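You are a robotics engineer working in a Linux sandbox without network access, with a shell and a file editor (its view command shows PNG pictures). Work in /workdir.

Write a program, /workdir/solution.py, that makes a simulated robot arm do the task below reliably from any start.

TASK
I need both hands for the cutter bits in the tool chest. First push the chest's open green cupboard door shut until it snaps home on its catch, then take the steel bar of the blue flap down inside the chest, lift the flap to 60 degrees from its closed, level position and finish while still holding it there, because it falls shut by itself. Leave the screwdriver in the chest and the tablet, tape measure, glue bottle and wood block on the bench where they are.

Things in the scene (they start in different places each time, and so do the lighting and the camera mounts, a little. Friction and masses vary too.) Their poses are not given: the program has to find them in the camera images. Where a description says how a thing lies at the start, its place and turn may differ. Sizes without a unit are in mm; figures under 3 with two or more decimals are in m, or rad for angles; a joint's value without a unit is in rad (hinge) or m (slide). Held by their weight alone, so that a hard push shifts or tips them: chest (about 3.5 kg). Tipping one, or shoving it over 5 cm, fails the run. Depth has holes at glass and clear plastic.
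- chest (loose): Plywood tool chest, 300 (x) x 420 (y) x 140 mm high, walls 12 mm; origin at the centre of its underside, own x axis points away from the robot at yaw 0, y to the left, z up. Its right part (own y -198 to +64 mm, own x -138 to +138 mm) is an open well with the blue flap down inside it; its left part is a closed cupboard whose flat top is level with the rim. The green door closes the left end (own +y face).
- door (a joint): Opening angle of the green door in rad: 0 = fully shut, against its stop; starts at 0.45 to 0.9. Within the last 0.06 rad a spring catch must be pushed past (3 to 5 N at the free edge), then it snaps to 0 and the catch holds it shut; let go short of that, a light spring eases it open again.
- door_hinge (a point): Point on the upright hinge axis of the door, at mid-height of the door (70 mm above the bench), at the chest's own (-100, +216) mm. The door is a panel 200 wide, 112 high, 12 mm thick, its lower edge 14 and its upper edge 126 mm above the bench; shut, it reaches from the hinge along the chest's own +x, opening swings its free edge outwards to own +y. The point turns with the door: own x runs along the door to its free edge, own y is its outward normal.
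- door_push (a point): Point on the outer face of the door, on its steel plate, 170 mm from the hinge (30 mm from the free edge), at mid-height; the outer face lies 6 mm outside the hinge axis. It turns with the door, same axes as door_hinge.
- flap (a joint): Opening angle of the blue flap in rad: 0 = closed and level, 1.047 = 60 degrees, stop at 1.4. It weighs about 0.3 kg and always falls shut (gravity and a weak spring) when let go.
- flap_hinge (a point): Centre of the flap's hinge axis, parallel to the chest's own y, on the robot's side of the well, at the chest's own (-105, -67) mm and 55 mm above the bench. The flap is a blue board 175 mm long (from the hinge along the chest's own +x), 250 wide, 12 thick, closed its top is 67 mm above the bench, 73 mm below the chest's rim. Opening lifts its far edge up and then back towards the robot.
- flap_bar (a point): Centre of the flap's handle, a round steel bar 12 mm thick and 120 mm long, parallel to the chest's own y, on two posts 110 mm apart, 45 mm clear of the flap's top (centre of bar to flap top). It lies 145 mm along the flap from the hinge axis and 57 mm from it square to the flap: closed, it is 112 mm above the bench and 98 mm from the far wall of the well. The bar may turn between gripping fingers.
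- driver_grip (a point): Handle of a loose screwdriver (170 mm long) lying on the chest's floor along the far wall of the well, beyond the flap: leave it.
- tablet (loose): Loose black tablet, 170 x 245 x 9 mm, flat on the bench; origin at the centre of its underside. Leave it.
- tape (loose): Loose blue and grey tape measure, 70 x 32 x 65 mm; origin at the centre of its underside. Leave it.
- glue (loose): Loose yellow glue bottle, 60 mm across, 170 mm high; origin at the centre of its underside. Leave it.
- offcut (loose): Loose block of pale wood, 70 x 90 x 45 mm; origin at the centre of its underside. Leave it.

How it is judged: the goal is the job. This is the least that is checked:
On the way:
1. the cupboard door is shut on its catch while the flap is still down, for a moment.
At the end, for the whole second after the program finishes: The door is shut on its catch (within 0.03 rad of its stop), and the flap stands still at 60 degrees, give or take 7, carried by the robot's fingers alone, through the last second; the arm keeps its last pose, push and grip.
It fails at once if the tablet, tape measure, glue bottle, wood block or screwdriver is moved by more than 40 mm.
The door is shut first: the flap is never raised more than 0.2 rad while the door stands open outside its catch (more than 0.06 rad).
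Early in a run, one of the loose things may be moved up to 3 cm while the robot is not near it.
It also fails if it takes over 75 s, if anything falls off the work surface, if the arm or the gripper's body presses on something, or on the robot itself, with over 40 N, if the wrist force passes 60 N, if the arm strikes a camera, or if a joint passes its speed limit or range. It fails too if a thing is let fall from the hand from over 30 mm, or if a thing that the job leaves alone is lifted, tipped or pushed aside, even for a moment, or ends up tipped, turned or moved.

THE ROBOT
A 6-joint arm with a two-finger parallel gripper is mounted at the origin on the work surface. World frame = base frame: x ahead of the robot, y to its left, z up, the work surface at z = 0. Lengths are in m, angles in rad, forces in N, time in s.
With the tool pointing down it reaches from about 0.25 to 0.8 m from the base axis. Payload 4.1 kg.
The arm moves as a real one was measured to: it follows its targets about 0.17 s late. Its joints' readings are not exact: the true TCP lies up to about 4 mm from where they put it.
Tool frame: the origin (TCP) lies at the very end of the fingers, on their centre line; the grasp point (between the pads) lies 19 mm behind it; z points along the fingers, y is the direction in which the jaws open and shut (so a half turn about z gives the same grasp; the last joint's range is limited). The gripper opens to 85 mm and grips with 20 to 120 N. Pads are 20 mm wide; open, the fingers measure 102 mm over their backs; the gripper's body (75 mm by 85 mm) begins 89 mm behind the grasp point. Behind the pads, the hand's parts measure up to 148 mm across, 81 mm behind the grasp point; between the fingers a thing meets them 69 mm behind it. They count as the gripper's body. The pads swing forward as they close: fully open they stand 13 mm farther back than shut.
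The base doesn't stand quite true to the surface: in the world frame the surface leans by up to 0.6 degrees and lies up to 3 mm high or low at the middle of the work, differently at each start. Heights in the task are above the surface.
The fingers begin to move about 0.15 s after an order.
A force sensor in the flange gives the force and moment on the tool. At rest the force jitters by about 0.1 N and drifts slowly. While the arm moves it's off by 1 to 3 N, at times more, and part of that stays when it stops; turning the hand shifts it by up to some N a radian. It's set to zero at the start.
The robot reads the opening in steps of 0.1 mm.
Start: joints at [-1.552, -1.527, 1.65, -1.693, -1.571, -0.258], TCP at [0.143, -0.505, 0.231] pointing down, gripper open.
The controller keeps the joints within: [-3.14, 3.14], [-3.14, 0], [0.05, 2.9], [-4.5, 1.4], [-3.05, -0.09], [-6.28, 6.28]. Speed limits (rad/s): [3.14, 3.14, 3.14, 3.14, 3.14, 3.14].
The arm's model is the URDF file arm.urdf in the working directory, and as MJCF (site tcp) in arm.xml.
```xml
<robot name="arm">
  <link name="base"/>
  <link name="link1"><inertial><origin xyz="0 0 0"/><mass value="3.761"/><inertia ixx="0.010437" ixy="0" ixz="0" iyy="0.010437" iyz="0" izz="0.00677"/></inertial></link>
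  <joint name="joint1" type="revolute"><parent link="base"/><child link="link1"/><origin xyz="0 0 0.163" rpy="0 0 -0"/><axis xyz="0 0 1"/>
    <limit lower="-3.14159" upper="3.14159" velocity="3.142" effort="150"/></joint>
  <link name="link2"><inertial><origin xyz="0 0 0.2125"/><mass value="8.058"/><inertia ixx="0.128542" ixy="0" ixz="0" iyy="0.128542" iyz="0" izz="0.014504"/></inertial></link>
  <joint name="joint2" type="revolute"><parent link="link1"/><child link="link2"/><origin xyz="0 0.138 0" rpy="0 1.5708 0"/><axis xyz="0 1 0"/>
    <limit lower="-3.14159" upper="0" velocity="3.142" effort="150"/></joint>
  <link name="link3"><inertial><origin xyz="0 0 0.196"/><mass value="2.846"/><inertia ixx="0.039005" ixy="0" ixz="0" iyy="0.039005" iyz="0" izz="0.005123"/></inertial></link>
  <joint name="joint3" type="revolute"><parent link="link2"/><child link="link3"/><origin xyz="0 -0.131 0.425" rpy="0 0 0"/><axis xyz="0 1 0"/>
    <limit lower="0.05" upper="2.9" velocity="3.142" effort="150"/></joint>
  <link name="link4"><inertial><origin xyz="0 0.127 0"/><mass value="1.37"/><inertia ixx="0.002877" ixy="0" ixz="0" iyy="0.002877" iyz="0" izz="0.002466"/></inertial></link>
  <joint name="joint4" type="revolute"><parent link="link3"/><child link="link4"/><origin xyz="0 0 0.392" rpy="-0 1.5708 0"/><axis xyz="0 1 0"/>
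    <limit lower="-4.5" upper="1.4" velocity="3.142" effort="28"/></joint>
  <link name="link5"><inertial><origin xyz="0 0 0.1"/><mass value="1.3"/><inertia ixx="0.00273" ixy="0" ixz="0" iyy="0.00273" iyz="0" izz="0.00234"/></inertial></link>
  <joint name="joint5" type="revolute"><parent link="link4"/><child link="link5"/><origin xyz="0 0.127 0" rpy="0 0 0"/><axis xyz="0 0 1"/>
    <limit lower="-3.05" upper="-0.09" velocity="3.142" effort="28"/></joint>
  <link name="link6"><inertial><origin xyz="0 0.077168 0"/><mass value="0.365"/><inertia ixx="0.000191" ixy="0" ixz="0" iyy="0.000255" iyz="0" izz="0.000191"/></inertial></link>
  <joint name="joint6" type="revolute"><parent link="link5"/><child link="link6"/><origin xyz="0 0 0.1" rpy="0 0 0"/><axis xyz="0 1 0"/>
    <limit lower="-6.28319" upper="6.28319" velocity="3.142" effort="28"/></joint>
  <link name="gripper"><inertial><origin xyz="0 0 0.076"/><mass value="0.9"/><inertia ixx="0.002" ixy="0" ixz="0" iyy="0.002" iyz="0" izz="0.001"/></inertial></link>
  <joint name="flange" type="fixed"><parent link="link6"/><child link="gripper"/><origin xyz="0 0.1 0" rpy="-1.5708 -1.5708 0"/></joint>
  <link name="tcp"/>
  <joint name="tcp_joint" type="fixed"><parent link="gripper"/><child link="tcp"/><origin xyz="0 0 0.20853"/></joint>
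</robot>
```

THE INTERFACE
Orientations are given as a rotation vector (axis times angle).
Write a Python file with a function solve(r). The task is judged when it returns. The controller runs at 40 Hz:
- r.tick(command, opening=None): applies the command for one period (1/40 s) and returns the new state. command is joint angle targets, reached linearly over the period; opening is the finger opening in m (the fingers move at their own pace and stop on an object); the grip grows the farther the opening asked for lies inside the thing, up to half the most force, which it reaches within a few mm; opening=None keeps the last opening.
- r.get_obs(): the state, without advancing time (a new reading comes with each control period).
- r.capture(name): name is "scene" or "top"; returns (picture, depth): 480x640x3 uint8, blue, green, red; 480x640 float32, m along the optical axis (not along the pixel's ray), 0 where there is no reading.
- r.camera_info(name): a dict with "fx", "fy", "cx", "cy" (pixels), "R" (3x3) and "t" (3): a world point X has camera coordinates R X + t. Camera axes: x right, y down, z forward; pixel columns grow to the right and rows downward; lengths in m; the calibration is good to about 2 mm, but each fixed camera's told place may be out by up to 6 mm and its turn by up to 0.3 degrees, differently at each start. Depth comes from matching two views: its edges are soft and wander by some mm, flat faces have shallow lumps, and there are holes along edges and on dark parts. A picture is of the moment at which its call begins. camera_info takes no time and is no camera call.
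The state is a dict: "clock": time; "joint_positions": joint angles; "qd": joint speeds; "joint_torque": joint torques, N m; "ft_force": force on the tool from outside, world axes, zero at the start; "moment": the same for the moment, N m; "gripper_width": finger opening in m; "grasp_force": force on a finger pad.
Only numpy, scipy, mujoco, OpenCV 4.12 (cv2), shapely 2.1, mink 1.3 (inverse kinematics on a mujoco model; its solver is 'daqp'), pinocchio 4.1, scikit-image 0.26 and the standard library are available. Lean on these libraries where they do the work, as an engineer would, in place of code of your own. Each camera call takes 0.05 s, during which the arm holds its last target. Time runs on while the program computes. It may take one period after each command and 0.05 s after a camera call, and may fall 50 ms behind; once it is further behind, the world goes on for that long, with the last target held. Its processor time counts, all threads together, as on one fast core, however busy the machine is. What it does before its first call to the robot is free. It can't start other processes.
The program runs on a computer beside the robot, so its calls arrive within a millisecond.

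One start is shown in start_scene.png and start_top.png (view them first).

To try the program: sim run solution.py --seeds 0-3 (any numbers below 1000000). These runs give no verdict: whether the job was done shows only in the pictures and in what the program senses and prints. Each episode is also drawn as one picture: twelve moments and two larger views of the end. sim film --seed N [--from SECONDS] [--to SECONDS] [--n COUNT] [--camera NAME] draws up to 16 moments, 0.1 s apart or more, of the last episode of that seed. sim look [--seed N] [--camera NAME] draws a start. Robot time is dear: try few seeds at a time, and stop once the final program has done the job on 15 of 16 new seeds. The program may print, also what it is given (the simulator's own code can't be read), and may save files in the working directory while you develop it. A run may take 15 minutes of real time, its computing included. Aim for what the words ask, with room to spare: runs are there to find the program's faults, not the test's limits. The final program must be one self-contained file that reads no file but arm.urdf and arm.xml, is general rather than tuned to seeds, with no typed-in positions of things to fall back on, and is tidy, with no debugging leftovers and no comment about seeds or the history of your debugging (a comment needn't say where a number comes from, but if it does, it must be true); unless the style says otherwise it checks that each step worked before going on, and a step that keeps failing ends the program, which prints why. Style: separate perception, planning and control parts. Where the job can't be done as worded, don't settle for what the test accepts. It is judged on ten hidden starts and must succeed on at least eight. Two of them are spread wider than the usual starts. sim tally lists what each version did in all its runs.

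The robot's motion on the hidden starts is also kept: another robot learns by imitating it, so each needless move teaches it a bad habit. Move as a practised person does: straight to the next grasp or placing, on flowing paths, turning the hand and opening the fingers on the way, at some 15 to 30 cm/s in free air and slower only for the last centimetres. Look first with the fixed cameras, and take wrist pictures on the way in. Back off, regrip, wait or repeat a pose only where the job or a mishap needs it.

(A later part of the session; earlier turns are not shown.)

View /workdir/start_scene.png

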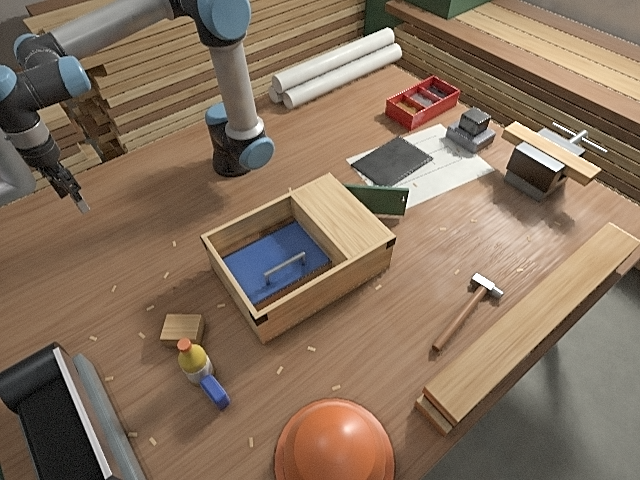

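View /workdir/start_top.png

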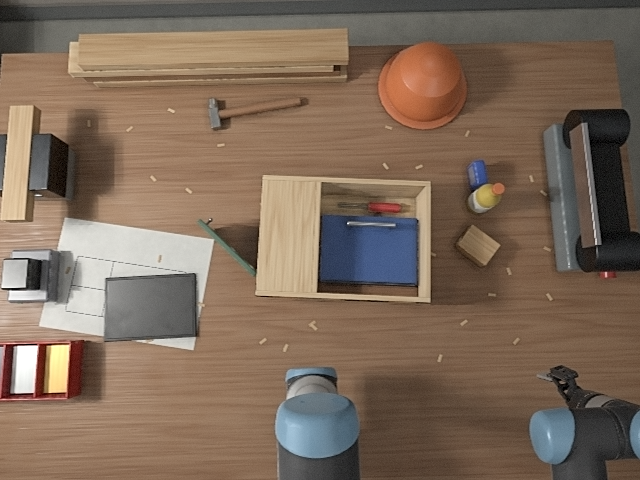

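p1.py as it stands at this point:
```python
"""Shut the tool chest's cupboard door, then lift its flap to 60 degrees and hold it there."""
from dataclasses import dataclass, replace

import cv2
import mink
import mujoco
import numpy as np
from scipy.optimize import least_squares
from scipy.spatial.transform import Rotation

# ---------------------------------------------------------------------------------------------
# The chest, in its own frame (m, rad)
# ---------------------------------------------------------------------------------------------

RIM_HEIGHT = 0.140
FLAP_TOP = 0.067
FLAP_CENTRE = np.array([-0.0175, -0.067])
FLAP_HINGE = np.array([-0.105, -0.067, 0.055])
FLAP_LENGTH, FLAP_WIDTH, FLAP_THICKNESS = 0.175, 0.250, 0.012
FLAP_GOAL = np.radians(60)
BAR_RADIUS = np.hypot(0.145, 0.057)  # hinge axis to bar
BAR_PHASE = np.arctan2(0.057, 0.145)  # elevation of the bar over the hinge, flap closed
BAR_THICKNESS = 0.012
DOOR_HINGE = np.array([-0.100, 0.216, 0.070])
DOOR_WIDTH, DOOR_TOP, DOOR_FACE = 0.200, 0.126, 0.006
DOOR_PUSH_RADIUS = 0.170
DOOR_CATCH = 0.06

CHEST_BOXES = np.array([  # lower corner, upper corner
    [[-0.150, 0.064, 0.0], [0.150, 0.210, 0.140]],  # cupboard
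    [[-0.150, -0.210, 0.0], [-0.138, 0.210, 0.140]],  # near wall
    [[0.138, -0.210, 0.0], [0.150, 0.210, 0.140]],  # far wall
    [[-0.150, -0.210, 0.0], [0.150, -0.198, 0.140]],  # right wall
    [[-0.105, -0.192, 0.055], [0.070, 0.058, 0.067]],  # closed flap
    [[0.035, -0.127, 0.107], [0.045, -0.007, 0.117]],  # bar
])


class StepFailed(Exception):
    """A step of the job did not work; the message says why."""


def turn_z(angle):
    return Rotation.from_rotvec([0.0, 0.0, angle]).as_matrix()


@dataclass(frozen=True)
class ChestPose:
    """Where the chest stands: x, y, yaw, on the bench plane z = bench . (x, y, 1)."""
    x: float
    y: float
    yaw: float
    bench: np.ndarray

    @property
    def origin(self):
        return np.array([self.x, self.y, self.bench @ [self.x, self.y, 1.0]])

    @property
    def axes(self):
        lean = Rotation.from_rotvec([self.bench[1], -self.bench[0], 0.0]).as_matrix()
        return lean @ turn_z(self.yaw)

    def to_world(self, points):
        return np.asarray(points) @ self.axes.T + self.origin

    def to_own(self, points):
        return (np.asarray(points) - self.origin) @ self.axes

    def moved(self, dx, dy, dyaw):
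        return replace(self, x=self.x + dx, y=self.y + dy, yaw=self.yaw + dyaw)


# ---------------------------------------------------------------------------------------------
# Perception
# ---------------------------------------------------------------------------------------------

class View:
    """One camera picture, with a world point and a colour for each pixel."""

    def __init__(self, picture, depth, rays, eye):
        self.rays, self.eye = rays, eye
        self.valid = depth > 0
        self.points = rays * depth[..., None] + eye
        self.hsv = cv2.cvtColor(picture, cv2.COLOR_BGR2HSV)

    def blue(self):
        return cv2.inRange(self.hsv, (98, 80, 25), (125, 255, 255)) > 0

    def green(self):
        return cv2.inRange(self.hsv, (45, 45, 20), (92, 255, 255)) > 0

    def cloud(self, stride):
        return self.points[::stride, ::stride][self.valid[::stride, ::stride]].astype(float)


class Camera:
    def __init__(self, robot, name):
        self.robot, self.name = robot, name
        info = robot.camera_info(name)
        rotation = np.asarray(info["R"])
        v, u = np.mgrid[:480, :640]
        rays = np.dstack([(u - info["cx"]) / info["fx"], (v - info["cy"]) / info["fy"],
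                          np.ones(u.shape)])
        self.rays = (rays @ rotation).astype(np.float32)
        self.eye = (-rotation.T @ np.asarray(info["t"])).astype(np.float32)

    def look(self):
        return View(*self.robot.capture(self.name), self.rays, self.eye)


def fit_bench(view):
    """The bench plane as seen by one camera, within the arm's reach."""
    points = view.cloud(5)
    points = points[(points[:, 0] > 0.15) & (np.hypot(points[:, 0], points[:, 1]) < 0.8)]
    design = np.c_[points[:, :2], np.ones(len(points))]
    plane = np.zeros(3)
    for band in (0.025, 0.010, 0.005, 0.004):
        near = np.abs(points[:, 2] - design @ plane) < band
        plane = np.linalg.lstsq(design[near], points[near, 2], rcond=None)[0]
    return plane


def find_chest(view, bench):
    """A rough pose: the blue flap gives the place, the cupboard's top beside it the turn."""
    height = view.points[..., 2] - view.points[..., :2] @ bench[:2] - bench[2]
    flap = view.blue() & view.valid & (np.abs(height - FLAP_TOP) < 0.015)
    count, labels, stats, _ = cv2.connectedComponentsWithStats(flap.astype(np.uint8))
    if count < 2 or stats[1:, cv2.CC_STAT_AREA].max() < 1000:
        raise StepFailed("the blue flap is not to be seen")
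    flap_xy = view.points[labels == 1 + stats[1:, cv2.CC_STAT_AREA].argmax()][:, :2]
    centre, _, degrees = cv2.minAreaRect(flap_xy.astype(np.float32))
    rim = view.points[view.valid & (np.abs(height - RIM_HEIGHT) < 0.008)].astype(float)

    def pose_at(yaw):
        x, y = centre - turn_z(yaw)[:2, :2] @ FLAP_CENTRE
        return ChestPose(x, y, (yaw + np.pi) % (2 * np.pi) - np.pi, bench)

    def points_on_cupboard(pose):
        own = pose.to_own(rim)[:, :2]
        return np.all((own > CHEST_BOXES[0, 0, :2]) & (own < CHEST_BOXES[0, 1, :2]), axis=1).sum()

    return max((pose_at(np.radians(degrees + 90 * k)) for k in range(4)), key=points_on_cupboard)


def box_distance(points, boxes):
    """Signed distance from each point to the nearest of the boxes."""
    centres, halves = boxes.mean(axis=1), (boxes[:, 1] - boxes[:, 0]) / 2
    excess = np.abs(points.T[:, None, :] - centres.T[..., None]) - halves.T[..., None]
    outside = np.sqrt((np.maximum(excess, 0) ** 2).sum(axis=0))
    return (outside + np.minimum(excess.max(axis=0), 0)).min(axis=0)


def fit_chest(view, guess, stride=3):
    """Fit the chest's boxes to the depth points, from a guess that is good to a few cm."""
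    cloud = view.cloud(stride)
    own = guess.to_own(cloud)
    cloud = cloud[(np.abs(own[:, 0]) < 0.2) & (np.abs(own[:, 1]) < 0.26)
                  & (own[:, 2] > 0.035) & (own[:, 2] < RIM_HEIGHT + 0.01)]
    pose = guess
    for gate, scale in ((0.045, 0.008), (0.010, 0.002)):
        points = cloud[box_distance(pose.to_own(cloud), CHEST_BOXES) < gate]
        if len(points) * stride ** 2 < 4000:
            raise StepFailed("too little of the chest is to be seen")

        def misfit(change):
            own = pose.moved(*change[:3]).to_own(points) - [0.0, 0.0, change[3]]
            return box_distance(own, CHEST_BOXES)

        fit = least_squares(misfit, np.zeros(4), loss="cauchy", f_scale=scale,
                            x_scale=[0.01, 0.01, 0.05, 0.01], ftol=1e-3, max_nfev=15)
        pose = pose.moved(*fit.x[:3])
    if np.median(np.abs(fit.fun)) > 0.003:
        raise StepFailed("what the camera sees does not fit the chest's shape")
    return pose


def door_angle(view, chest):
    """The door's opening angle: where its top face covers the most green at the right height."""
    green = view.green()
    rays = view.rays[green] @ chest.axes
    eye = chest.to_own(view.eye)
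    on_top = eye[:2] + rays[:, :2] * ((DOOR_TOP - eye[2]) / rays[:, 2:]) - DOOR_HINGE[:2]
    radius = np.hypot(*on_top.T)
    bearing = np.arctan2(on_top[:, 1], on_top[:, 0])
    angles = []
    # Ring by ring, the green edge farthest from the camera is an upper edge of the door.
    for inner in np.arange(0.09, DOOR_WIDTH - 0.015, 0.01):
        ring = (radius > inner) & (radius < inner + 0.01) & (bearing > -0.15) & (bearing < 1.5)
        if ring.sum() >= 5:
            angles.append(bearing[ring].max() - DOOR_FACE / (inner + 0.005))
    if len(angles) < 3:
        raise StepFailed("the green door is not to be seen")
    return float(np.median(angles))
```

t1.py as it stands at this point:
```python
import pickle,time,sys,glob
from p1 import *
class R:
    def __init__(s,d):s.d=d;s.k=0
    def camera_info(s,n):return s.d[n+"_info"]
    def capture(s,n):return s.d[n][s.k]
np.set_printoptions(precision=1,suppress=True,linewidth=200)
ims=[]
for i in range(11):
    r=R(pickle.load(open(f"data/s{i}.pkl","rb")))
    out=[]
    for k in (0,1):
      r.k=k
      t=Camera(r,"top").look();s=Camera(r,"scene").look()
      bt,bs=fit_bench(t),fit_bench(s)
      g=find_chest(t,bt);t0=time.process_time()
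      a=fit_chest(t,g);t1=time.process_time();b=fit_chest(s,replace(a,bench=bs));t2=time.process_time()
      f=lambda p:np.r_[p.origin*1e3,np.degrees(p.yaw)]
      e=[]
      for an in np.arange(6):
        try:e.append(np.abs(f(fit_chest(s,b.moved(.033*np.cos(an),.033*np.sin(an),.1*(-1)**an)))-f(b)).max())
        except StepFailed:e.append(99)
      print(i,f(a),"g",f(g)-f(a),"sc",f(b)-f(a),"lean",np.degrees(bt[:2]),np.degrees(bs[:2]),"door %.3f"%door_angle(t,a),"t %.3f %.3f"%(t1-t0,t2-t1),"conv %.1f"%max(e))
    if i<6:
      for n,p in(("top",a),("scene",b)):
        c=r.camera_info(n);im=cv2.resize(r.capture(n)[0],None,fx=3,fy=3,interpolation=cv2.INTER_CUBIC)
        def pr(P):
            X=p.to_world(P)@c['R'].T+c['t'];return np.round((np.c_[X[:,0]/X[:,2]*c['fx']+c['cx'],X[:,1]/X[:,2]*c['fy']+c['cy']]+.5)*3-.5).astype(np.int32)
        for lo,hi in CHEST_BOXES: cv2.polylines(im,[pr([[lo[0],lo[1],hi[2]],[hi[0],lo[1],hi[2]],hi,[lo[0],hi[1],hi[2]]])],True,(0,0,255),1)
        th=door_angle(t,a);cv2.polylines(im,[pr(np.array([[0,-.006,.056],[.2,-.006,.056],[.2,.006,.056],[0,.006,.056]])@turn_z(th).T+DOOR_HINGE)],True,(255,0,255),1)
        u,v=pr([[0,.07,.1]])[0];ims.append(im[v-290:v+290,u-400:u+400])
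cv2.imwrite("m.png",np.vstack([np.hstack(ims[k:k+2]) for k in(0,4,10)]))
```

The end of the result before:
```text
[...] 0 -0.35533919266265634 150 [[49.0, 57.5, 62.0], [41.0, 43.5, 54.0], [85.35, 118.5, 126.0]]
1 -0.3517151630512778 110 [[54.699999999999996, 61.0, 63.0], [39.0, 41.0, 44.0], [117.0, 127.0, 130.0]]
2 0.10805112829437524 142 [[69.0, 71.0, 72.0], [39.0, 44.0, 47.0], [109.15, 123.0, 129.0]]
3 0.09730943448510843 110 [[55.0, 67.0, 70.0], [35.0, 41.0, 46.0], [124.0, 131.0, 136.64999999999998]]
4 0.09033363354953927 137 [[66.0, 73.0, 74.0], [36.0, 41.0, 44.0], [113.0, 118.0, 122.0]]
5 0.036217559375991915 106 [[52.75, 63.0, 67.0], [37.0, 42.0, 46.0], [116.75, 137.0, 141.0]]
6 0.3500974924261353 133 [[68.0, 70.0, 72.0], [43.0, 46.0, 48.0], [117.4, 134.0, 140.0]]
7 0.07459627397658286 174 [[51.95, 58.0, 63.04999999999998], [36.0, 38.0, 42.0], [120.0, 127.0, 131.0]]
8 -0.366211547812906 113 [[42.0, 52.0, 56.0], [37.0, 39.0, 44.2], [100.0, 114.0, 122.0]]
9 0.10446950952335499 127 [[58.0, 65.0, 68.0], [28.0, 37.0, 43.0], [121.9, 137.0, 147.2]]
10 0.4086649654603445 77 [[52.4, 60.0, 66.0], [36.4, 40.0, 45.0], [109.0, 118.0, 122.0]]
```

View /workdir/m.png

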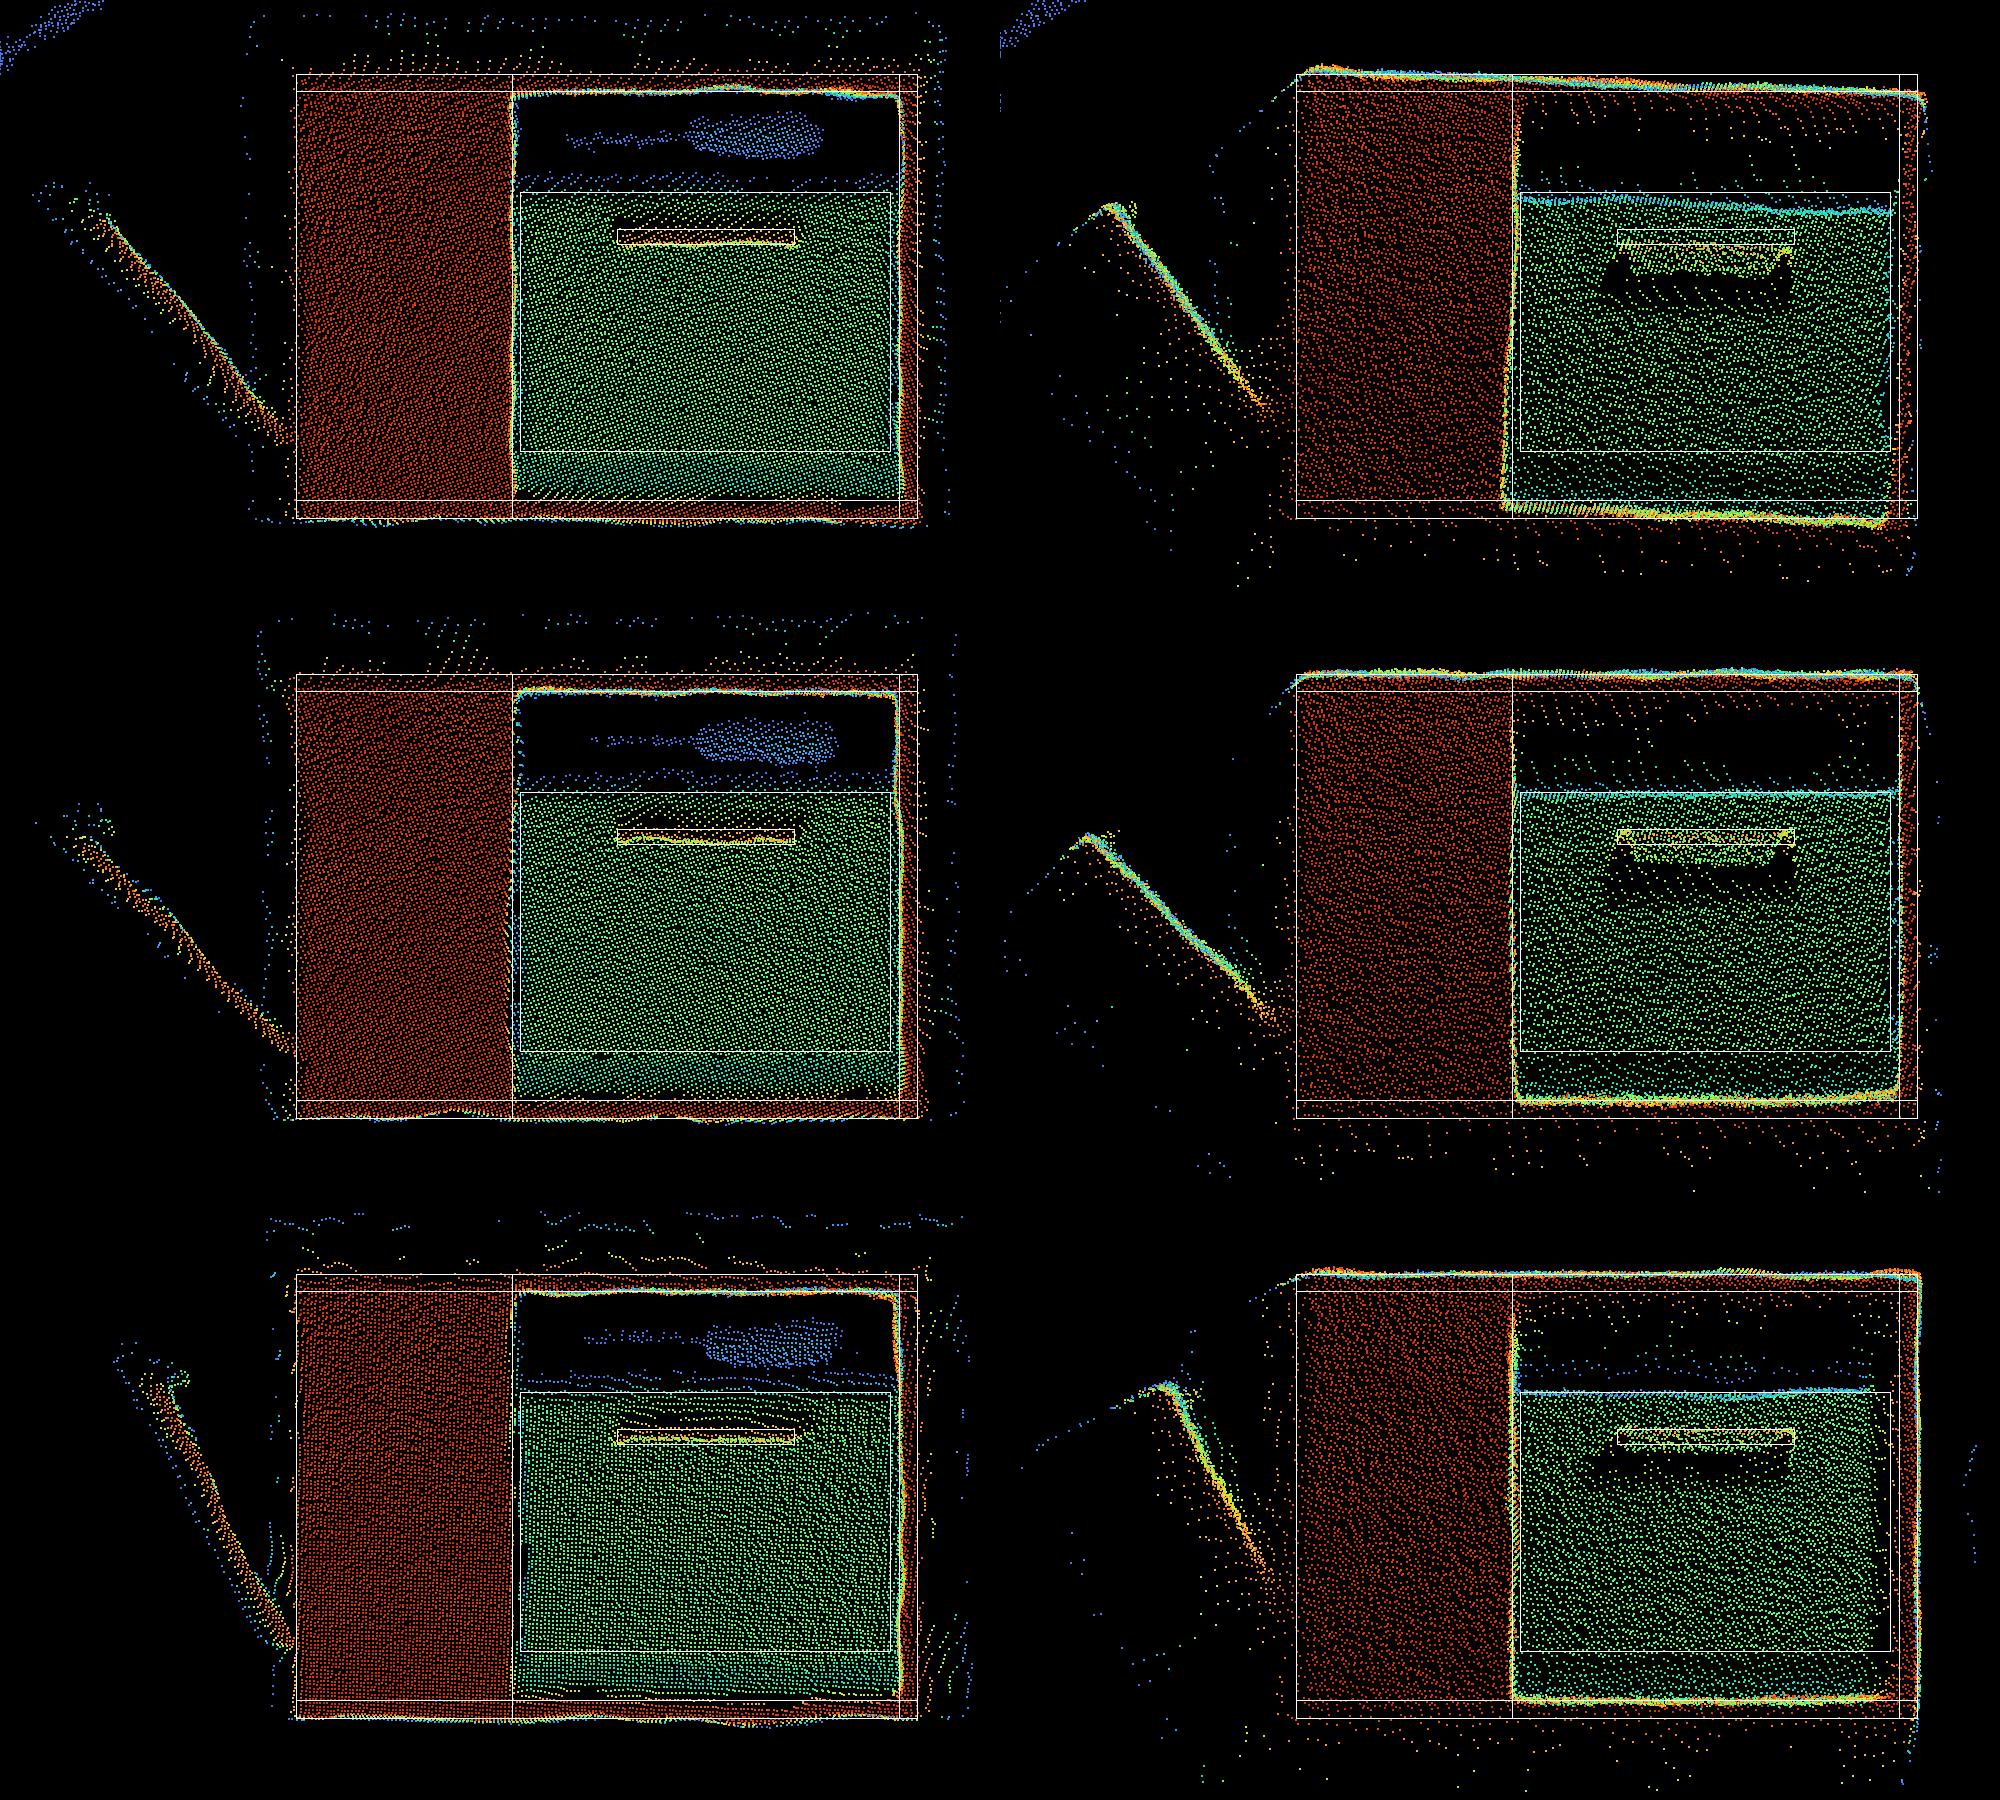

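```bash
cd /workdir; cat > solution.py <<'E'
"""Shut the tool chest's cupboard door, then lift its flap to 60 degrees and hold it there.

Parts, in order: the chest's dimensions, perception, planning, control, and the job itself.
Lengths are in m, angles in rad, forces in N.
"""
from dataclasses import dataclass, replace

import cv2
import mink
import mujoco
import numpy as np
from scipy.ndimage import gaussian_filter1d
from scipy.optimize import least_squares
from scipy.spatial.transform import Rotation

# ---------------------------------------------------------------------------------------------
# The chest, in its own frame
# ---------------------------------------------------------------------------------------------

RIM_HEIGHT = 0.140
OUTLINE = np.array([[-0.150, -0.210], [0.150, 0.210]])  # lower and upper corner
WELL = np.array([[-0.138, -0.198], [0.138, 0.064]])

DOOR_HINGE = np.array([-0.100, 0.216, 0.070])
DOOR_WIDTH, DOOR_TOP, DOOR_FACE = 0.200, 0.126, 0.006
DOOR_PUSH_RADIUS = 0.170
DOOR_CATCH = 0.06

FLAP_HINGE = np.array([-0.105, -0.067, 0.055])
FLAP_CENTRE = np.array([-0.0175, -0.067])
FLAP_TOP = 0.067
FLAP_GOAL = np.radians(60)
BAR_RADIUS = np.hypot(0.145, 0.057)  # from the hinge axis
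BAR_PHASE = np.arctan2(0.057, 0.145)  # the bar's elevation over the hinge, flap closed
BAR_THICKNESS = 0.012


class StepFailed(Exception):
    """A step of the job did not work; the message says why."""


def turn_z(angle):
    c, s = np.cos(angle), np.sin(angle)
    return np.array([[c, -s, 0.0], [s, c, 0.0], [0.0, 0.0, 1.0]])


def wrap(angle, period=2 * np.pi):
    return (angle + period / 2) % period - period / 2


@dataclass(frozen=True)
class ChestPose:
    """Where the chest stands: x, y and yaw on the bench plane z = bench . (x, y, 1)."""
    x: float
    y: float
    yaw: float
    bench: np.ndarray

    @property
    def origin(self):
        return np.array([self.x, self.y, self.bench @ [self.x, self.y, 1.0]])

    @property
    def axes(self):
        lean = Rotation.from_rotvec([self.bench[1], -self.bench[0], 0.0]).as_matrix()
        return lean @ turn_z(self.yaw)

    def to_world(self, points):
        return np.asarray(points) @ self.axes.T + self.origin

    def to_own(self, points):
        return (np.asarray(points) - self.origin) @ self.axes

    def moved(self, dx, dy, dyaw):
        return replace(self, x=self.x + dx, y=self.y + dy, yaw=self.yaw + dyaw)

    def change_from(self, other):
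        return np.array([self.x - other.x, self.y - other.y, wrap(self.yaw - other.yaw)])


# ---------------------------------------------------------------------------------------------
# Perception
# ---------------------------------------------------------------------------------------------

@dataclass(frozen=True)
class View:
    """One picture: a world point, a colour and a has-depth flag per pixel, and the camera's place."""
    points: np.ndarray
    hsv: np.ndarray
    valid: np.ndarray
    eye: np.ndarray

    def cloud(self, stride):
        return self.points[::stride, ::stride][self.valid[::stride, ::stride]].astype(float)

    def height_over(self, bench):
        return self.points @ np.float32([-bench[0], -bench[1], 1.0]) - bench[2]

    def blue(self):
        return self.valid & (cv2.inRange(self.hsv, (95, 60, 20), (130, 255, 255)) > 0)


class Camera:
    def __init__(self, robot, name):
        self.robot, self.name = robot, name
        info = robot.camera_info(name)
        rotation = np.asarray(info["R"])
        v, u = np.mgrid[:480, :640]
        rays = np.dstack([(u - info["cx"]) / info["fx"], (v - info["cy"]) / info["fy"],
                          np.ones(u.shape)])
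        self.rays = (rays @ rotation).astype(np.float32)
        self.eye = (-rotation.T @ np.asarray(info["t"])).astype(np.float32)

    def look(self):
        picture, depth = self.robot.capture(self.name)
        return View(self.rays * depth[..., None] + self.eye,
                    cv2.cvtColor(picture, cv2.COLOR_BGR2HSV), depth > 0, self.eye)


def fit_bench(view):
    """The bench plane within the arm's reach, as this camera sees it."""
    points = view.cloud(5)
    points = points[(points[:, 0] > 0.15) & (np.hypot(points[:, 0], points[:, 1]) < 0.8)]
    design = np.c_[points[:, :2], np.ones(len(points))]
    plane = np.zeros(3)
    for band in (0.030, 0.012, 0.006, 0.004):
        near = np.abs(points[:, 2] - design @ plane) < band
        plane = np.linalg.lstsq(design[near], points[near, 2], rcond=None)[0]
    return plane


def find_chest(view, bench):
    """A rough pose: the closed blue flap gives the place, the cupboard beside it the turn."""
    height = view.height_over(bench)
    flap = view.blue() & (np.abs(height - FLAP_TOP) < 0.012)
    count, labels, stats, _ = cv2.connectedComponentsWithStats(flap.astype(np.uint8))
    areas = stats[1:, cv2.CC_STAT_AREA]
    if count < 2 or areas.max() < 1500:
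        raise StepFailed("the closed blue flap is not to be seen")
    flap_xy = view.points[labels == 1 + areas.argmax()][:, :2]
    centre, _, degrees = cv2.minAreaRect(flap_xy.astype(np.float32))
    rim = view.points[view.valid & (np.abs(height - RIM_HEIGHT) < 0.008)]

    def pose_at(yaw):
        x, y = centre - turn_z(yaw)[:2, :2] @ FLAP_CENTRE
        return ChestPose(x, y, wrap(yaw), bench)

    def points_on_cupboard(pose):
        x, y, _ = pose.to_own(rim).T
        return np.sum((np.abs(x) < OUTLINE[1, 0]) & (y > WELL[1, 1]) & (y < OUTLINE[1, 1]))

    return max((pose_at(np.radians(degrees + 90 * k)) for k in range(4)), key=points_on_cupboard)


def facing_walls(eye):
    """The upright faces turned towards the eye, in plan: lower corners, upper corners, normals."""
    faces = []
    for corners, outward in ((OUTLINE, 1.0), (WELL, -1.0)):
        for axis in (0, 1):
            for side in (0, 1):
                ends = corners.copy()
                ends[:, axis] = corners[side, axis]
                normal = np.eye(2)[axis] * outward * (2 * side - 1)
                if normal @ (eye[:2] - ends[0]) > 0:
                    faces.append((ends[0], ends[1], normal))
    return map(np.array, zip(*faces))


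def fit_chest(view, guess):
    """Fit the chest's walls to a level slice of the depth points; the guess may be 4 cm out."""
    height = view.height_over(guess.bench)
    sliced = view.points[view.valid & (height > FLAP_TOP + 0.012) & (height < RIM_HEIGHT - 0.015)]
    sliced = sliced[np.all(np.abs(guess.to_own(sliced)[:, :2]) < OUTLINE[1] + 0.06, axis=1)]
    sliced = sliced[::max(1, len(sliced) // 1000)]
    pose = guess
    for reach in (0.05, 0.04, 0.03, 0.02, 0.012, 0.008, 0.005, 0.005, 0.005):
        low, high, normals = facing_walls(pose.to_own(view.eye))
        xy = pose.to_own(sliced)[:, :2]
        gaps = xy[:, None] - np.clip(xy[:, None], low, high)
        distances = np.linalg.norm(gaps, axis=2)
        wall, distance = distances.argmin(axis=1), distances.min(axis=1)
        normal = normals[wall]
        misfit = np.sum((xy - low[wall]) * normal, axis=1)
        weight = np.clip(1 - (distance / reach) ** 2, 0, None)
        slope = np.c_[normal, xy[:, 0] * normal[:, 1] - xy[:, 1] * normal[:, 0]]
        step = np.linalg.lstsq(slope * weight[:, None], misfit * weight, rcond=None)[0]
        pose = pose.moved(*turn_z(pose.yaw)[:2, :2] @ step[:2], step[2])
    support = np.abs(normal[weight > 0]).sum(axis=0)
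    if support.min() < 40 or support.sum() < 0.45 * len(sliced):
        raise StepFailed("the chest's walls are not to be made out")
    return pose


def door_angle(view, chest):
    """The door's opening angle, from the outer edge of its top as seen from above."""
    height = view.height_over(chest.bench)
    own = chest.to_own(view.points[view.valid & (np.abs(height - DOOR_TOP) < 0.018)]) - DOOR_HINGE
    radius, bearing = np.hypot(own[:, 0], own[:, 1]), np.arctan2(own[:, 1], own[:, 0])
    in_swing = (bearing > -0.1) & (bearing < 1.4)
    angles = []
    for middle in np.arange(0.105, DOOR_WIDTH - 0.01, 0.01):
        ring = in_swing & (np.abs(radius - middle) < 0.005)
        if ring.sum() >= 5:
            angles.append(bearing[ring].max() - DOOR_FACE / middle)
    if len(angles) < 4:
        raise StepFailed("the door is not to be seen")
    return float(np.median(angles))


def flap_angle(view, chest):
    """The flap's opening angle, from the blue points of the face that is turned to the camera."""
    own = chest.to_own(view.points[view.blue()]) - FLAP_HINGE
    radius = np.hypot(own[:, 0], own[:, 2])
    own = own[(np.abs(own[:, 1]) < 0.11) & (radius > 0.09) & (radius < 0.165) & (own[:, 2] > 0)]
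    if len(own) < 100:
        raise StepFailed("the flap is not to be seen")
    eye = chest.to_own(view.eye) - FLAP_HINGE
    bearing = np.median(np.arctan2(own[:, 2], own[:, 0]))
    top_seen = bearing < np.arctan2(eye[2], eye[0])
    face_offset = FLAP_TOP - FLAP_HINGE[2] if top_seen else 0.0
    return float(bearing - face_offset / np.median(np.hypot(own[:, 0], own[:, 2])))


class Perception:
    """Keeps track of the chest. Each camera is a few mm out, so each has a pose of its own."""

    def __init__(self, robot):
        self.top, self.scene = Camera(robot, "top"), Camera(robot, "scene")
        self.in_top = self.in_scene = None

    @property
    def chest(self):
        """The mean of the cameras' poses; for the bench, the nominal z = 0 has a third vote."""
        mean = self.in_top.moved(*self.in_scene.change_from(self.in_top) / 2)
        return replace(mean, bench=(self.in_top.bench + self.in_scene.bench) / 3)

    def survey(self):
        """Find the chest afresh with both cameras; returns the door's angle."""
        top, scene = self.top.look(), self.scene.look()
        self.in_top = fit_chest(top, find_chest(top, fit_bench(top)))
        self.in_scene = fit_chest(scene, replace(self.in_top, bench=fit_bench(scene)))
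        if np.any(np.abs(self.in_scene.change_from(self.in_top)) > [0.025, 0.025, 0.04]):
            raise StepFailed("the cameras disagree on where the chest is")
        return door_angle(top, self.in_top)

    def chest_has_moved(self):
        """Take one picture from the side and follow the chest if it has been shifted."""
        seen = fit_chest(self.scene.look(), self.in_scene)
        change = seen.change_from(self.in_scene)
        if np.all(np.abs(change) < [0.002, 0.002, 0.01]):
            return False
        self.in_scene, self.in_top = seen, self.in_top.moved(*change)
        return True

    def door_angle(self):
        return door_angle(self.top.look(), self.in_top)

    def flap_angle(self):
        return flap_angle(self.scene.look(), self.in_scene)


# ---------------------------------------------------------------------------------------------
# Planning
#
# A hand state is (x, y, z, heading, lean, opening): the TCP's place, the compass direction of
# the jaws' axis, the hand's lean about that axis (wrist to its left), and the finger opening.
# ---------------------------------------------------------------------------------------------

PERIOD = 1 / 40
HEADING, LEAN, OPENING = 3, 4, 5

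FREE_SPEED, NEAR_SPEED, SWING_SPEED, CREEP_SPEED = 0.30, 0.15, 0.11, 0.025
ACCELERATION = 0.7
TURN_LEVER = 0.2  # m of path that one rad of hand turn counts for

PAD_HALF_WIDTH = 0.010
GRASP_DEPTH = 0.019  # from the grasp point to the TCP
PUSH_LEAN = np.radians(25)  # keeps all but the fingertips clear of the door and the rim
BAR_OPENING = 0.045
TRAVEL_HEIGHT = 0.23  # clears the glue bottle, the tallest thing on the way
STAND_OFF = 0.06


def rounded(corners, radii):
    """A dense path through hand states, each inner corner cut by a parabola of the given reach."""
    corners = np.asarray(corners)
    lengths = np.linalg.norm(np.diff(corners[:, :3], axis=0), axis=1)
    reach = np.r_[0.0, radii, 0.0]
    share = reach[:-1] + reach[1:]
    scale = 1 / np.maximum(np.maximum(lengths, share), 1e-9)
    t = np.linspace(0, 1, 30)[:, None]
    path = [corners[:1]]
    for i in range(1, len(corners) - 1):
        enter = corners[i] + (corners[i - 1] - corners[i]) * reach[i] * scale[i - 1]
        leave = corners[i] + (corners[i + 1] - corners[i]) * reach[i] * scale[i]
        path.append((1 - t) ** 2 * enter + 2 * t * (1 - t) * corners[i] + t ** 2 * leave)
    return np.vstack(path + [corners[-1:]])


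def timed(path, speed_limit, start_speed=0.0):
    """One hand state per control period along the path, within speed_limit(states) and ending at rest."""
    metric = np.array([1, 1, 1, TURN_LEVER, TURN_LEVER, 0])
    along = np.r_[0, np.cumsum(np.linalg.norm(np.diff(path, axis=0) * metric, axis=1))]
    grid, step = np.linspace(0, along[-1], max(int(along[-1] / 0.001), 4), retstep=True)
    states = np.column_stack([np.interp(grid, along, column) for column in path.T])
    bend = np.linalg.norm(gaussian_filter1d(
        np.gradient(np.gradient(states[:, :3], axis=0), axis=0), 5, axis=0), axis=1) / step ** 2
    squared = np.minimum(speed_limit(states) ** 2, ACCELERATION / np.maximum(bend, 1e-6))
    squared[0], squared[-1] = start_speed ** 2, 0.0
    gain = 2 * ACCELERATION * grid
    squared = np.minimum.accumulate(squared - gain) + gain
    squared = np.minimum.accumulate((squared + gain)[::-1])[::-1] - gain
    speed = np.sqrt(np.maximum(squared, 1e-10))
    clock = np.r_[0, np.cumsum(2 * step / (speed[:-1] + speed[1:]))]
    ticks = np.arange(PERIOD, clock[-1] + PERIOD, PERIOD)
    return np.column_stack([np.interp(ticks, clock, column) for column in states.T])


def at_door(chest, angle, gap=0.0, height=DOOR_HINGE[2]):
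    """The shut hand with its fingertips `gap` outside the push point of a door open by `angle`."""
    out = DOOR_FACE + PAD_HALF_WIDTH * np.cos(PUSH_LEAN) + gap
    own = DOOR_HINGE + turn_z(angle) @ [DOOR_PUSH_RADIUS, out, height - DOOR_HINGE[2]]
    return np.r_[chest.to_world(own), chest.yaw + angle, PUSH_LEAN, 0.0]


def door_gap(chest, tcp):
    """How far the fingertips are from where they would touch the shut door."""
    return (np.asarray(tcp) - at_door(chest, 0.0)[:3]) @ chest.axes[:, 1]


def at_bar(chest, angle, above=0.0, opening=BAR_OPENING):
    """The upright hand with its pads `above` the bar of a flap open by `angle`."""
    bar = chest.to_world(FLAP_HINGE + BAR_RADIUS * spoke(angle))
    return np.r_[bar + [0.0, 0.0, above - GRASP_DEPTH], chest.yaw, 0.0, opening]


def spoke(angle):
    """The direction from the flap's hinge to its bar, in the chest's frame."""
    return np.array([np.cos(angle + BAR_PHASE), 0.0, np.sin(angle + BAR_PHASE)])


def plan_door_push(start, chest, angle, start_speed=0.0):
    """Over the chest, down outside the door and round its hinge until somewhat past shut."""
    over = at_door(chest, angle, STAND_OFF + 0.01, TRAVEL_HEIGHT - 0.01)
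    corners, radii = [start], []
    if start[2] < RIM_HEIGHT + 0.03:
        corners.append(np.r_[start[:2], TRAVEL_HEIGHT, start[3:]])
        radii.append(0.05)
    middle = (corners[-1] + over) / 2
    bow = 0.45 / np.hypot(*middle[:2])
    if bow > 1 and np.linalg.norm(over[:2] - start[:2]) > 0.5:  # keep away from the robot's base
        middle[:2] *= bow
        corners.append(middle)
        radii.append(0.4)
    corners += [over, at_door(chest, angle, STAND_OFF), at_door(chest, angle, 0.01)]
    swing = [at_door(chest, a) for a in np.linspace(angle, 0.0, 40)]
    path = np.vstack([rounded(corners, radii + [0.09, 0.045]), swing, at_door(chest, 0.0, -0.004)])

    def speed_limit(states):
        low = states[:, 2] < chest.origin[2] + DOOR_HINGE[2] + 0.01
        speed = np.interp(states[:, 2], [0.08, 0.2], [SWING_SPEED, FREE_SPEED])
        return np.where(low & (door_gap(chest, states[:, :3]) < 0.022), CREEP_SPEED, speed)

    return timed(path, speed_limit, start_speed)


def plan_bar_reach(start, chest):
    """Off the door, over the cupboard and down round the bar, opening the fingers on the way."""
    up = at_door(chest, 0.0, 0.035, RIM_HEIGHT + 0.06)
    up[LEAN] *= 0.7
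    goal = at_bar(chest, 0.0)
    path = rounded([start, up, at_bar(chest, 0.0, above=0.11), goal], [0.06, 0.065])

    def speed_limit(states):
        to_go = np.linalg.norm(states[:, :3] - goal[:3], axis=1)
        return np.interp(to_go, [0.02, 0.05, 0.12], [0.07, NEAR_SPEED, FREE_SPEED])

    return timed(path, speed_limit)


def plan_flap_swing(start, chest, from_angle, to_angle):
    """The bar's arc between two flap angles, laid through the hand's present place."""
    arc = np.array([at_bar(chest, a) for a in np.linspace(from_angle, to_angle, 60)])
    return timed(arc - arc[0] + start, lambda states: np.full(len(states), SWING_SPEED))


# ---------------------------------------------------------------------------------------------
# Control
# ---------------------------------------------------------------------------------------------

LAG_TICKS = 8
COLLISION_FORCE = 25.0


class Arm:
    """Turns hand states into joint targets, and reads the hand's place and force."""

    def __init__(self):
        model = mujoco.MjModel.from_xml_path("arm.xml")
        self.target, self.measured = mink.Configuration(model), mink.Configuration(model)
        self.task = mink.FrameTask("tcp", "site", position_cost=1.0, orientation_cost=0.3)
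        self.limits = [mink.ConfigurationLimit(model)]

    def connect(self, robot):
        self.robot, self.obs = robot, robot.get_obs()
        self.target.update(np.array(self.obs["joint_positions"]))
        tool = self.target.get_transform_frame_to_world("tcp", "site")
        jaws = tool.rotation().as_matrix()[:, 1]
        heading = np.arctan2(jaws[1], jaws[0])
        self.state = np.r_[tool.translation(), wrap(heading, np.pi), 0.0, 0.085]
        side = np.cos(heading - self.state[HEADING]).round()
        self.upright = np.array([[0.0, side, 0.0], [side, 0.0, 0.0], [0.0, 0.0, -1.0]])
        self.speed = 0.0

    @property
    def force(self):
        return np.array(self.obs["ft_force"])

    @property
    def tcp(self):
        self.measured.update(np.array(self.obs["joint_positions"]))
        return self.measured.get_transform_frame_to_world("tcp", "site").translation()

    def step(self, state):
        lean = Rotation.from_rotvec([-state[LEAN], 0.0, 0.0]).as_matrix()
        rotation = mink.SO3.from_matrix(turn_z(state[HEADING]) @ lean @ self.upright)
        self.task.set_target(mink.SE3.from_rotation_and_translation(rotation, state[:3]))
        before = self.target.q
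        for _ in range(2):
            velocity = mink.solve_ik(self.target, [self.task], PERIOD, "daqp", damping=1e-6,
                                     limits=self.limits)
            self.target.integrate_inplace(velocity, PERIOD)
        if (np.abs(self.target.q - before).max() > 2.8 * PERIOD
                or np.linalg.norm(self.task.compute_error(self.target)[:3]) > 0.003):
            self.target.update(before)
            raise StepFailed("the arm cannot follow the planned path")
        self.speed = np.linalg.norm(state[:3] - self.state[:3]) / PERIOD
        self.state = np.array(state)
        self.obs = self.robot.tick(self.target.q, opening=float(state[OPENING]))

    def follow(self, states):
        for state in states:
            self.step(state)
            if np.linalg.norm(self.force) > COLLISION_FORCE:
                raise StepFailed("the hand ran into something")

    def hold(self, ticks):
        for _ in range(ticks):
            self.step(self.state)
E
cat > job0.py <<'E'

def solve(r):
    arm=Arm(); arm.connect(r); eyes=Perception(r)
    a=eyes.survey(); chest=eyes.chest; print("door",a,chest, eyes.in_scene.change_from(eyes.in_top))
    plan=plan_door_push(arm.state,chest,a)
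    k=np.argmax(plan[:,2]<0.2); arm.follow(plan[:k]); print("moved",eyes.chest_has_moved(),r.get_obs()["clock"])
    f0=None
    for s in plan[k:]:
        arm.step(s)
        if s[2]<0.08 and door_gap(chest,s[:3])<0.025:
            if f0 is None: f0=arm.force
            if (arm.force-f0)@chest.axes[:,1]>9: break
    arm.hold(10); print("moved",eyes.chest_has_moved(),r.get_obs()["clock"]); chest=eyes.chest
    arm.follow(plan_bar_reach(arm.state,chest)); arm.hold(4)
    print("door",eyes.door_angle(),r.get_obs()["clock"])
    for w in np.arange(0.045,0.004,-0.001):
        s=arm.state.copy(); s[OPENING]=w; arm.step(s)
    arm.hold(10); print(arm.obs["gripper_width"],arm.obs["grasp_force"])
    arm.follow(plan_flap_swing(arm.state,chest,0,FLAP_GOAL)); arm.hold(20)
    print("flap",np.degrees(eyes.flap_angle()),eyes.chest)
E
cat > wrap.py <<'E'

_solve=solve
def solve(r):
    import pickle,os
    L={"t":[],"cap":[],"info":{n:r.camera_info(n) for n in("top","scene")}}
    class W:
        def tick(s,c,opening=None):
            o=r.tick(c,opening=opening);L["t"].append((np.array(c),opening,o));return o
        def get_obs(s):return r.get_obs()
        def camera_info(s,n):return r.camera_info(n)
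        def capture(s,n):
            t=r.get_obs()["clock"];x=r.capture(n);L["cap"].append((t,n,x));return x
    try:_solve(W())
    finally:
        key="%d"%(abs(L["info"]["top"]["t"][0])*1e7%100000)
        print("log",key);pickle.dump(L,open("/workdir/logs/%s.pkl"%key,"wb"))
E
mkdir -p logs; cat > t1.py <<'E'
import pickle,time,sys,glob
from solution import *
class R:
    def __init__(s,d):s.d=d;s.k=0
    def camera_info(s,n):return s.d[n+"_info"]
    def capture(s,n):return s.d[n][s.k]
    def get_obs(s):return s.d["obs"]
    def tick(s,c,opening=None):s.q.append(c);return s.d["obs"]
np.set_printoptions(precision=1,suppress=True,linewidth=200)
for i in range(11):
    r=R(pickle.load(open(f"data/s{i}.pkl","rb")))
    P=Perception(r);t0=time.process_time();d=P.survey();t1=time.process_time();r.k=1;m=P.chest_has_moved();t2=time.process_time()
    s=P.scene.look();b=P.in_scene
    e=[]
    for an in np.arange(12):
        try:e.append(np.abs(fit_chest(s,b.moved(.035*np.cos(an),.035*np.sin(an),.1*(-1)**an)).change_from(b)).max()*1e3)
        except StepFailed:e.append(99)
    print(i,P.chest.origin*1e3,P.in_scene.change_from(P.in_top)*1e3,"door %.3f"%d,m,"t %.3f %.3f"%(t1-t0,t2-t1),"conv %.1f"%max(e),"flap %.3f"%P.flap_angle())
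    r.q=[];A=Arm();A.connect(r);s0=A.state;c=P.chest;t0=time.process_time();p=plan_door_push(A.state,c,d);t1=time.process_time();A.follow(p);t2=time.process_time();n=len(p)
    A.follow(plan_bar_reach(A.state,c));n2=len(r.q);A.follow(plan_flap_swing(A.state,c,0,FLAP_GOAL));q=np.array(r.q)
    print("   ",s0[3],n/40,n2/40,len(q)/40,"%.4f %.4f"%(t1-t0,(t2-t1)/n),q.min(0),q.max(0),np.abs(np.diff(q,axis=0)).max(0)*40)
E
OMP_NUM_THREADS=1 python3 t1.py
```

```text
0 [545.7 -27.6   3.8] [-8.7  0.2 -0.6] door 0.686 False t 0.073 0.023 conv 1.5 flap 0.007
    0.27678000053902396 7.625 10.425 12.075 0.0042 0.0006 [-1.6 -1.9  0.8 -2.  -2.  -0.3] [ 0.5 -0.8  2.  -1.4 -1.6  2.2] [0.9 0.7 1.  0.6 0.3 0.9]
1 [ 528.9 -120.1   -1.3] [-0.   3.5  8.3] door 0.783 False t 0.074 0.024 conv 1.9 flap 0.010
    0.27677999924628427 7.625 10.425 12.075 0.0041 0.0006 [-1.6 -1.9  1.1 -2.1 -2.  -0.3] [ 0.4 -0.9  2.  -1.5 -1.6  2. ] [0.9 0.6 0.8 0.5 0.3 0.8]
Traceback (most recent call last):
  File "/workdir/t1.py", line 12, in <module>
    P=Perception(r);t0=time.process_time();d=P.survey();t1=time.process_time();r.k=1;m=P.chest_has_moved();t2=time.process_time()
                                                                                       ~~~~~~~~~~~~~~~~~^^
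  File "/workdir/solution.py", line 248, in chest_has_moved
    seen = fit_chest(self.scene.look(), self.in_scene)
  File "/workdir/solution.py", line 190, in fit_chest
    raise StepFailed("the chest's walls are not to be made out")
solution.StepFailed: the chest's walls are not to be made out
```

```bash
cd /workdir; sed 's/^    if support.min() < 40.*/    print("sup",support,len(sliced),step*1e3)\n    if False:/' solution.py > sdbg.py; sed 's/from solution/from sdbg/; s/np.arange(12)/np.arange(2)/' t1.py > t3.py; OMP_NUM_THREADS=1 python3 t3.py
```

```text
sup [342. 249.] 1036 [-0.  0. -0.]
sup [778. 127.] 1182 [0.  0.  0.1]
sup [774. 115.] 1202 [0. 0. 0.]
sup [766. 128.] 1207 [ 0.  0. -0.]
sup [767. 131.] 1283 [ 0.  0. -0.]
0 [545.7 -27.6   3.8] [-8.7  0.2 -0.6] door 0.686 False t 0.082 0.023 conv 1.4 flap 0.007
    0.27678000053902396 7.625 10.425 12.075 0.0041 0.0006 [-1.6 -1.9  0.8 -2.  -2.  -0.3] [ 0.5 -0.8  2.  -1.4 -1.6  2.2] [0.9 0.7 1.  0.6 0.3 0.9]
sup [342. 239.] 1061 [-0.  -0.1  0. ]
sup [818. 142.] 1299 [-0.   0.  -0.1]
sup [818. 127.] 1294 [ 0. -0.  0.]
sup [820. 131.] 1249 [ 0.  -0.   0.1]
sup [822. 137.] 1325 [-0.  -0.   0.1]
1 [ 528.9 -120.1   -1.3] [-0.   3.5  8.3] door 0.783 False t 0.101 0.034 conv 1.9 flap 0.010
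    0.27677999924628427 7.625 10.425 12.075 0.0067 0.0009 [-1.6 -1.9  1.1 -2.1 -2.  -0.3] [ 0.4 -0.9  2.  -1.5 -1.6  2. ] [0.9 0.6 0.8 0.5 0.3 0.8]
sup [642. 455.] 1872 [-0.   0.  -0.1]
sup [530. 450.] 1215 [-0.  -0.   0.1]
sup [54. 19.] 1146 [0.1 0.3 5.5]
sup [338.  32.] 1152 [-0.  -0.6  0.1]
sup [247.  35.] 1023 [-0.  -0.2  0.1]
2 [549.9  53.2  -0.3] [-8.5  5.5  2.1] door 0.756 True t 0.103 0.031 conv 102.0 flap 0.535
    0.2768040018271183 7.9 10.7 12.35 0.0036 0.0006 [-1.6 -2.   1.2 -2.2 -2.  -0.3] [ 0.7 -1.   2.1 -1.6 -1.6  1.9] [0.9 0.5 0.6 0.6 0.3 0.8]
sup [418. 212.] 1054 [-0.   0.  -0.4]
sup [548. 443.] 1230 [-0.  -0.  -0.1]
sup [536. 452.] 1234 [-0.  0. -0.]
sup [535. 449.] 1209 [-0.  0. -0.]
sup [533. 452.] 1298 [-0.  0. -0.]
3 [560.8  34.3   2.6] [0.6 2.  7. ] door 0.834 False t 0.105 0.036 conv 0.6 flap 0.003
    0.2767920005390234 8.05 10.85 12.5 0.0076 0.0011 [-1.6 -2.   1.2 -2.3 -2.  -0.3] [ 0.7 -1.   2.1 -1.6 -1.6  1.9] [0.9 0.5 0.6 0.6 0.3 0.7]
sup [683. 474.] 1971 [-0. -0. -0.]
sup [610. 426.] 1290 [0.  0.  0.1]
sup [605. 430.] 1276 [0. 0. 0.]
sup [597. 437.] 1252 [0. 0. 0.]
sup [450. 326.] 1002 [0. 0. 0.]
4 [511.7 -17.5   1.1] [-1.   4.9 -3.9] door 0.798 False t 0.110 0.036 conv 0.5 flap 0.011
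    0.2767679979893405 7.775 10.575 12.225 0.0077 0.0011 [-1.6 -2.   1.4 -2.3 -2.  -0.3] [ 0.7 -1.1  2.1 -1.7 -1.6  1.9] [1.  0.5 0.5 0.6 0.3 0.7]
sup [341. 211.] 1132 [ 0.  -0.  -0.2]
sup [487. 255.] 1003 [-0.  0. -0.]
sup [650. 329.] 1320 [ 0.  0. -0.]
sup [648. 336.] 1300 [0. 0. 0.]
sup [487. 245.] 1045 [ 0. -0. -0.]
5 [543.1 -93.7  -1.2] [ 1.4 -2.6  9.2] door 0.466 False t 0.083 0.026 conv 1.2 flap 0.011
    0.2768039992463529 6.775 9.575 11.225 0.0038 0.0006 [-1.6 -1.9  1.4 -2.2 -2.  -0.3] [ 0.5 -1.1  2.  -1.7 -1.6  1.8] [0.9 0.5 0.6 0.6 0.3 0.8]
sup [338. 219.] 1005 [-0.  0. -0.]
sup [383. 608.] 1225 [-0.  0. -0.]
sup [373. 604.] 1240 [0.  0.  0.1]
sup [366. 603.] 1203 [0. 0. 0.]
sup [383. 606.] 1302 [0.  0.  0.1]
6 [537.4  45.8  -1.7] [6.8 0.1 3.5] door 0.503 False t 0.094 0.025 conv 2.3 flap 0.010
    0.27679199798921905 7.175 9.975 11.625 0.0072 0.0007 [-1.6 -2.   1.5 -2.3 -2.  -0.3] [ 0.7 -1.1  2.1 -1.7 -1.6  1.7] [1.  0.5 0.5 0.7 0.3 0.8]
sup [729. 465.] 1987 [-0.  0.  0.]
sup [569. 417.] 1229 [ 0.  0. -0.]
sup [570. 429.] 1238 [ 0.  0. -0.]
sup [574. 427.] 1213 [ 0.  0. -0.]
sup [571. 416.] 1302 [ 0.  0. -0.]
7 [576.   -9.2   2.7] [ 5.1  2.5 -4.3] door 0.834 False t 0.075 0.025 conv 4.0 flap 0.011
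    0.2768159983529612 7.95 10.75 12.4 0.0037 0.0005 [-1.6 -2.   1.2 -2.3 -2.  -0.3] [ 0.6 -1.   2.1 -1.6 -1.6  1.9] [0.9 0.5 0.5 0.6 0.3 0.7]
sup [397. 229.] 1129 [-0.   0.1 -0.3]
sup [827. 152.] 1315 [-0. -0. -0.]
sup [825. 169.] 1313 [-0. -0. -0.]
sup [613. 124.] 1036 [-0. -0. -0.]
sup [616. 128.] 1046 [-0. -0. -0.]
8 [ 570.8 -135.2   -0.6] [4.6 5.  4.8] door 0.627 False t 0.071 0.024 conv 0.3 flap 0.006
    0.27677999924635266 7.25 10.05 11.7 0.0037 0.0005 [-1.6 -1.9  0.9 -2.  -2.  -0.3] [ 0.3 -0.8  2.  -1.5 -1.6  2. ] [0.9 0.7 0.9 0.6 0.3 0.9]
sup [380. 238.] 1059 [0. 0. 0.]
sup [504. 499.] 1215 [-0. -0. -0.]
sup [502. 496.] 1237 [ 0. -0.  0.]
sup [500. 490.] 1212 [ 0. -0.  0.]
sup [502. 494.] 1286 [ 0. -0.  0.]
9 [538.1  83.5  -2.6] [ 0.5 -2.   3.8] door 0.856 False t 0.068 0.032 conv 2.4 flap 0.016
    0.27680399982707593 8.275 11.075 12.725 0.0056 0.0006 [-1.6 -2.   1.2 -2.2 -2.  -0.3] [ 0.8 -0.9  2.1 -1.6 -1.6  2. ] [1.  0.5 0.7 0.6 0.3 0.7]
sup [417. 218.] 1124 [-0.  -0.  -0.1]
sup [318. 625.] 1192 [ 0. -0. -0.]
sup [312. 614.] 1185 [ 0.   0.  -0.1]
sup [310. 606.] 1138 [ 0.   0.  -0.1]
sup [309. 608.] 1254 [ 0.   0.  -0.1]
10 [591.6  -8.9  -0.1] [-9.5  3.5  7.4] door 0.436 False t 0.066 0.023 conv 2.1 flap 0.011
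    0.2768279994754206 6.825 9.625 11.275 0.0037 0.0005 [-1.6 -2.   1.4 -2.4 -2.  -0.3] [ 0.6 -1.1  2.1 -1.7 -1.6  1.5] [0.9 0.5 0.5 0.8 0.3 0.7]
```

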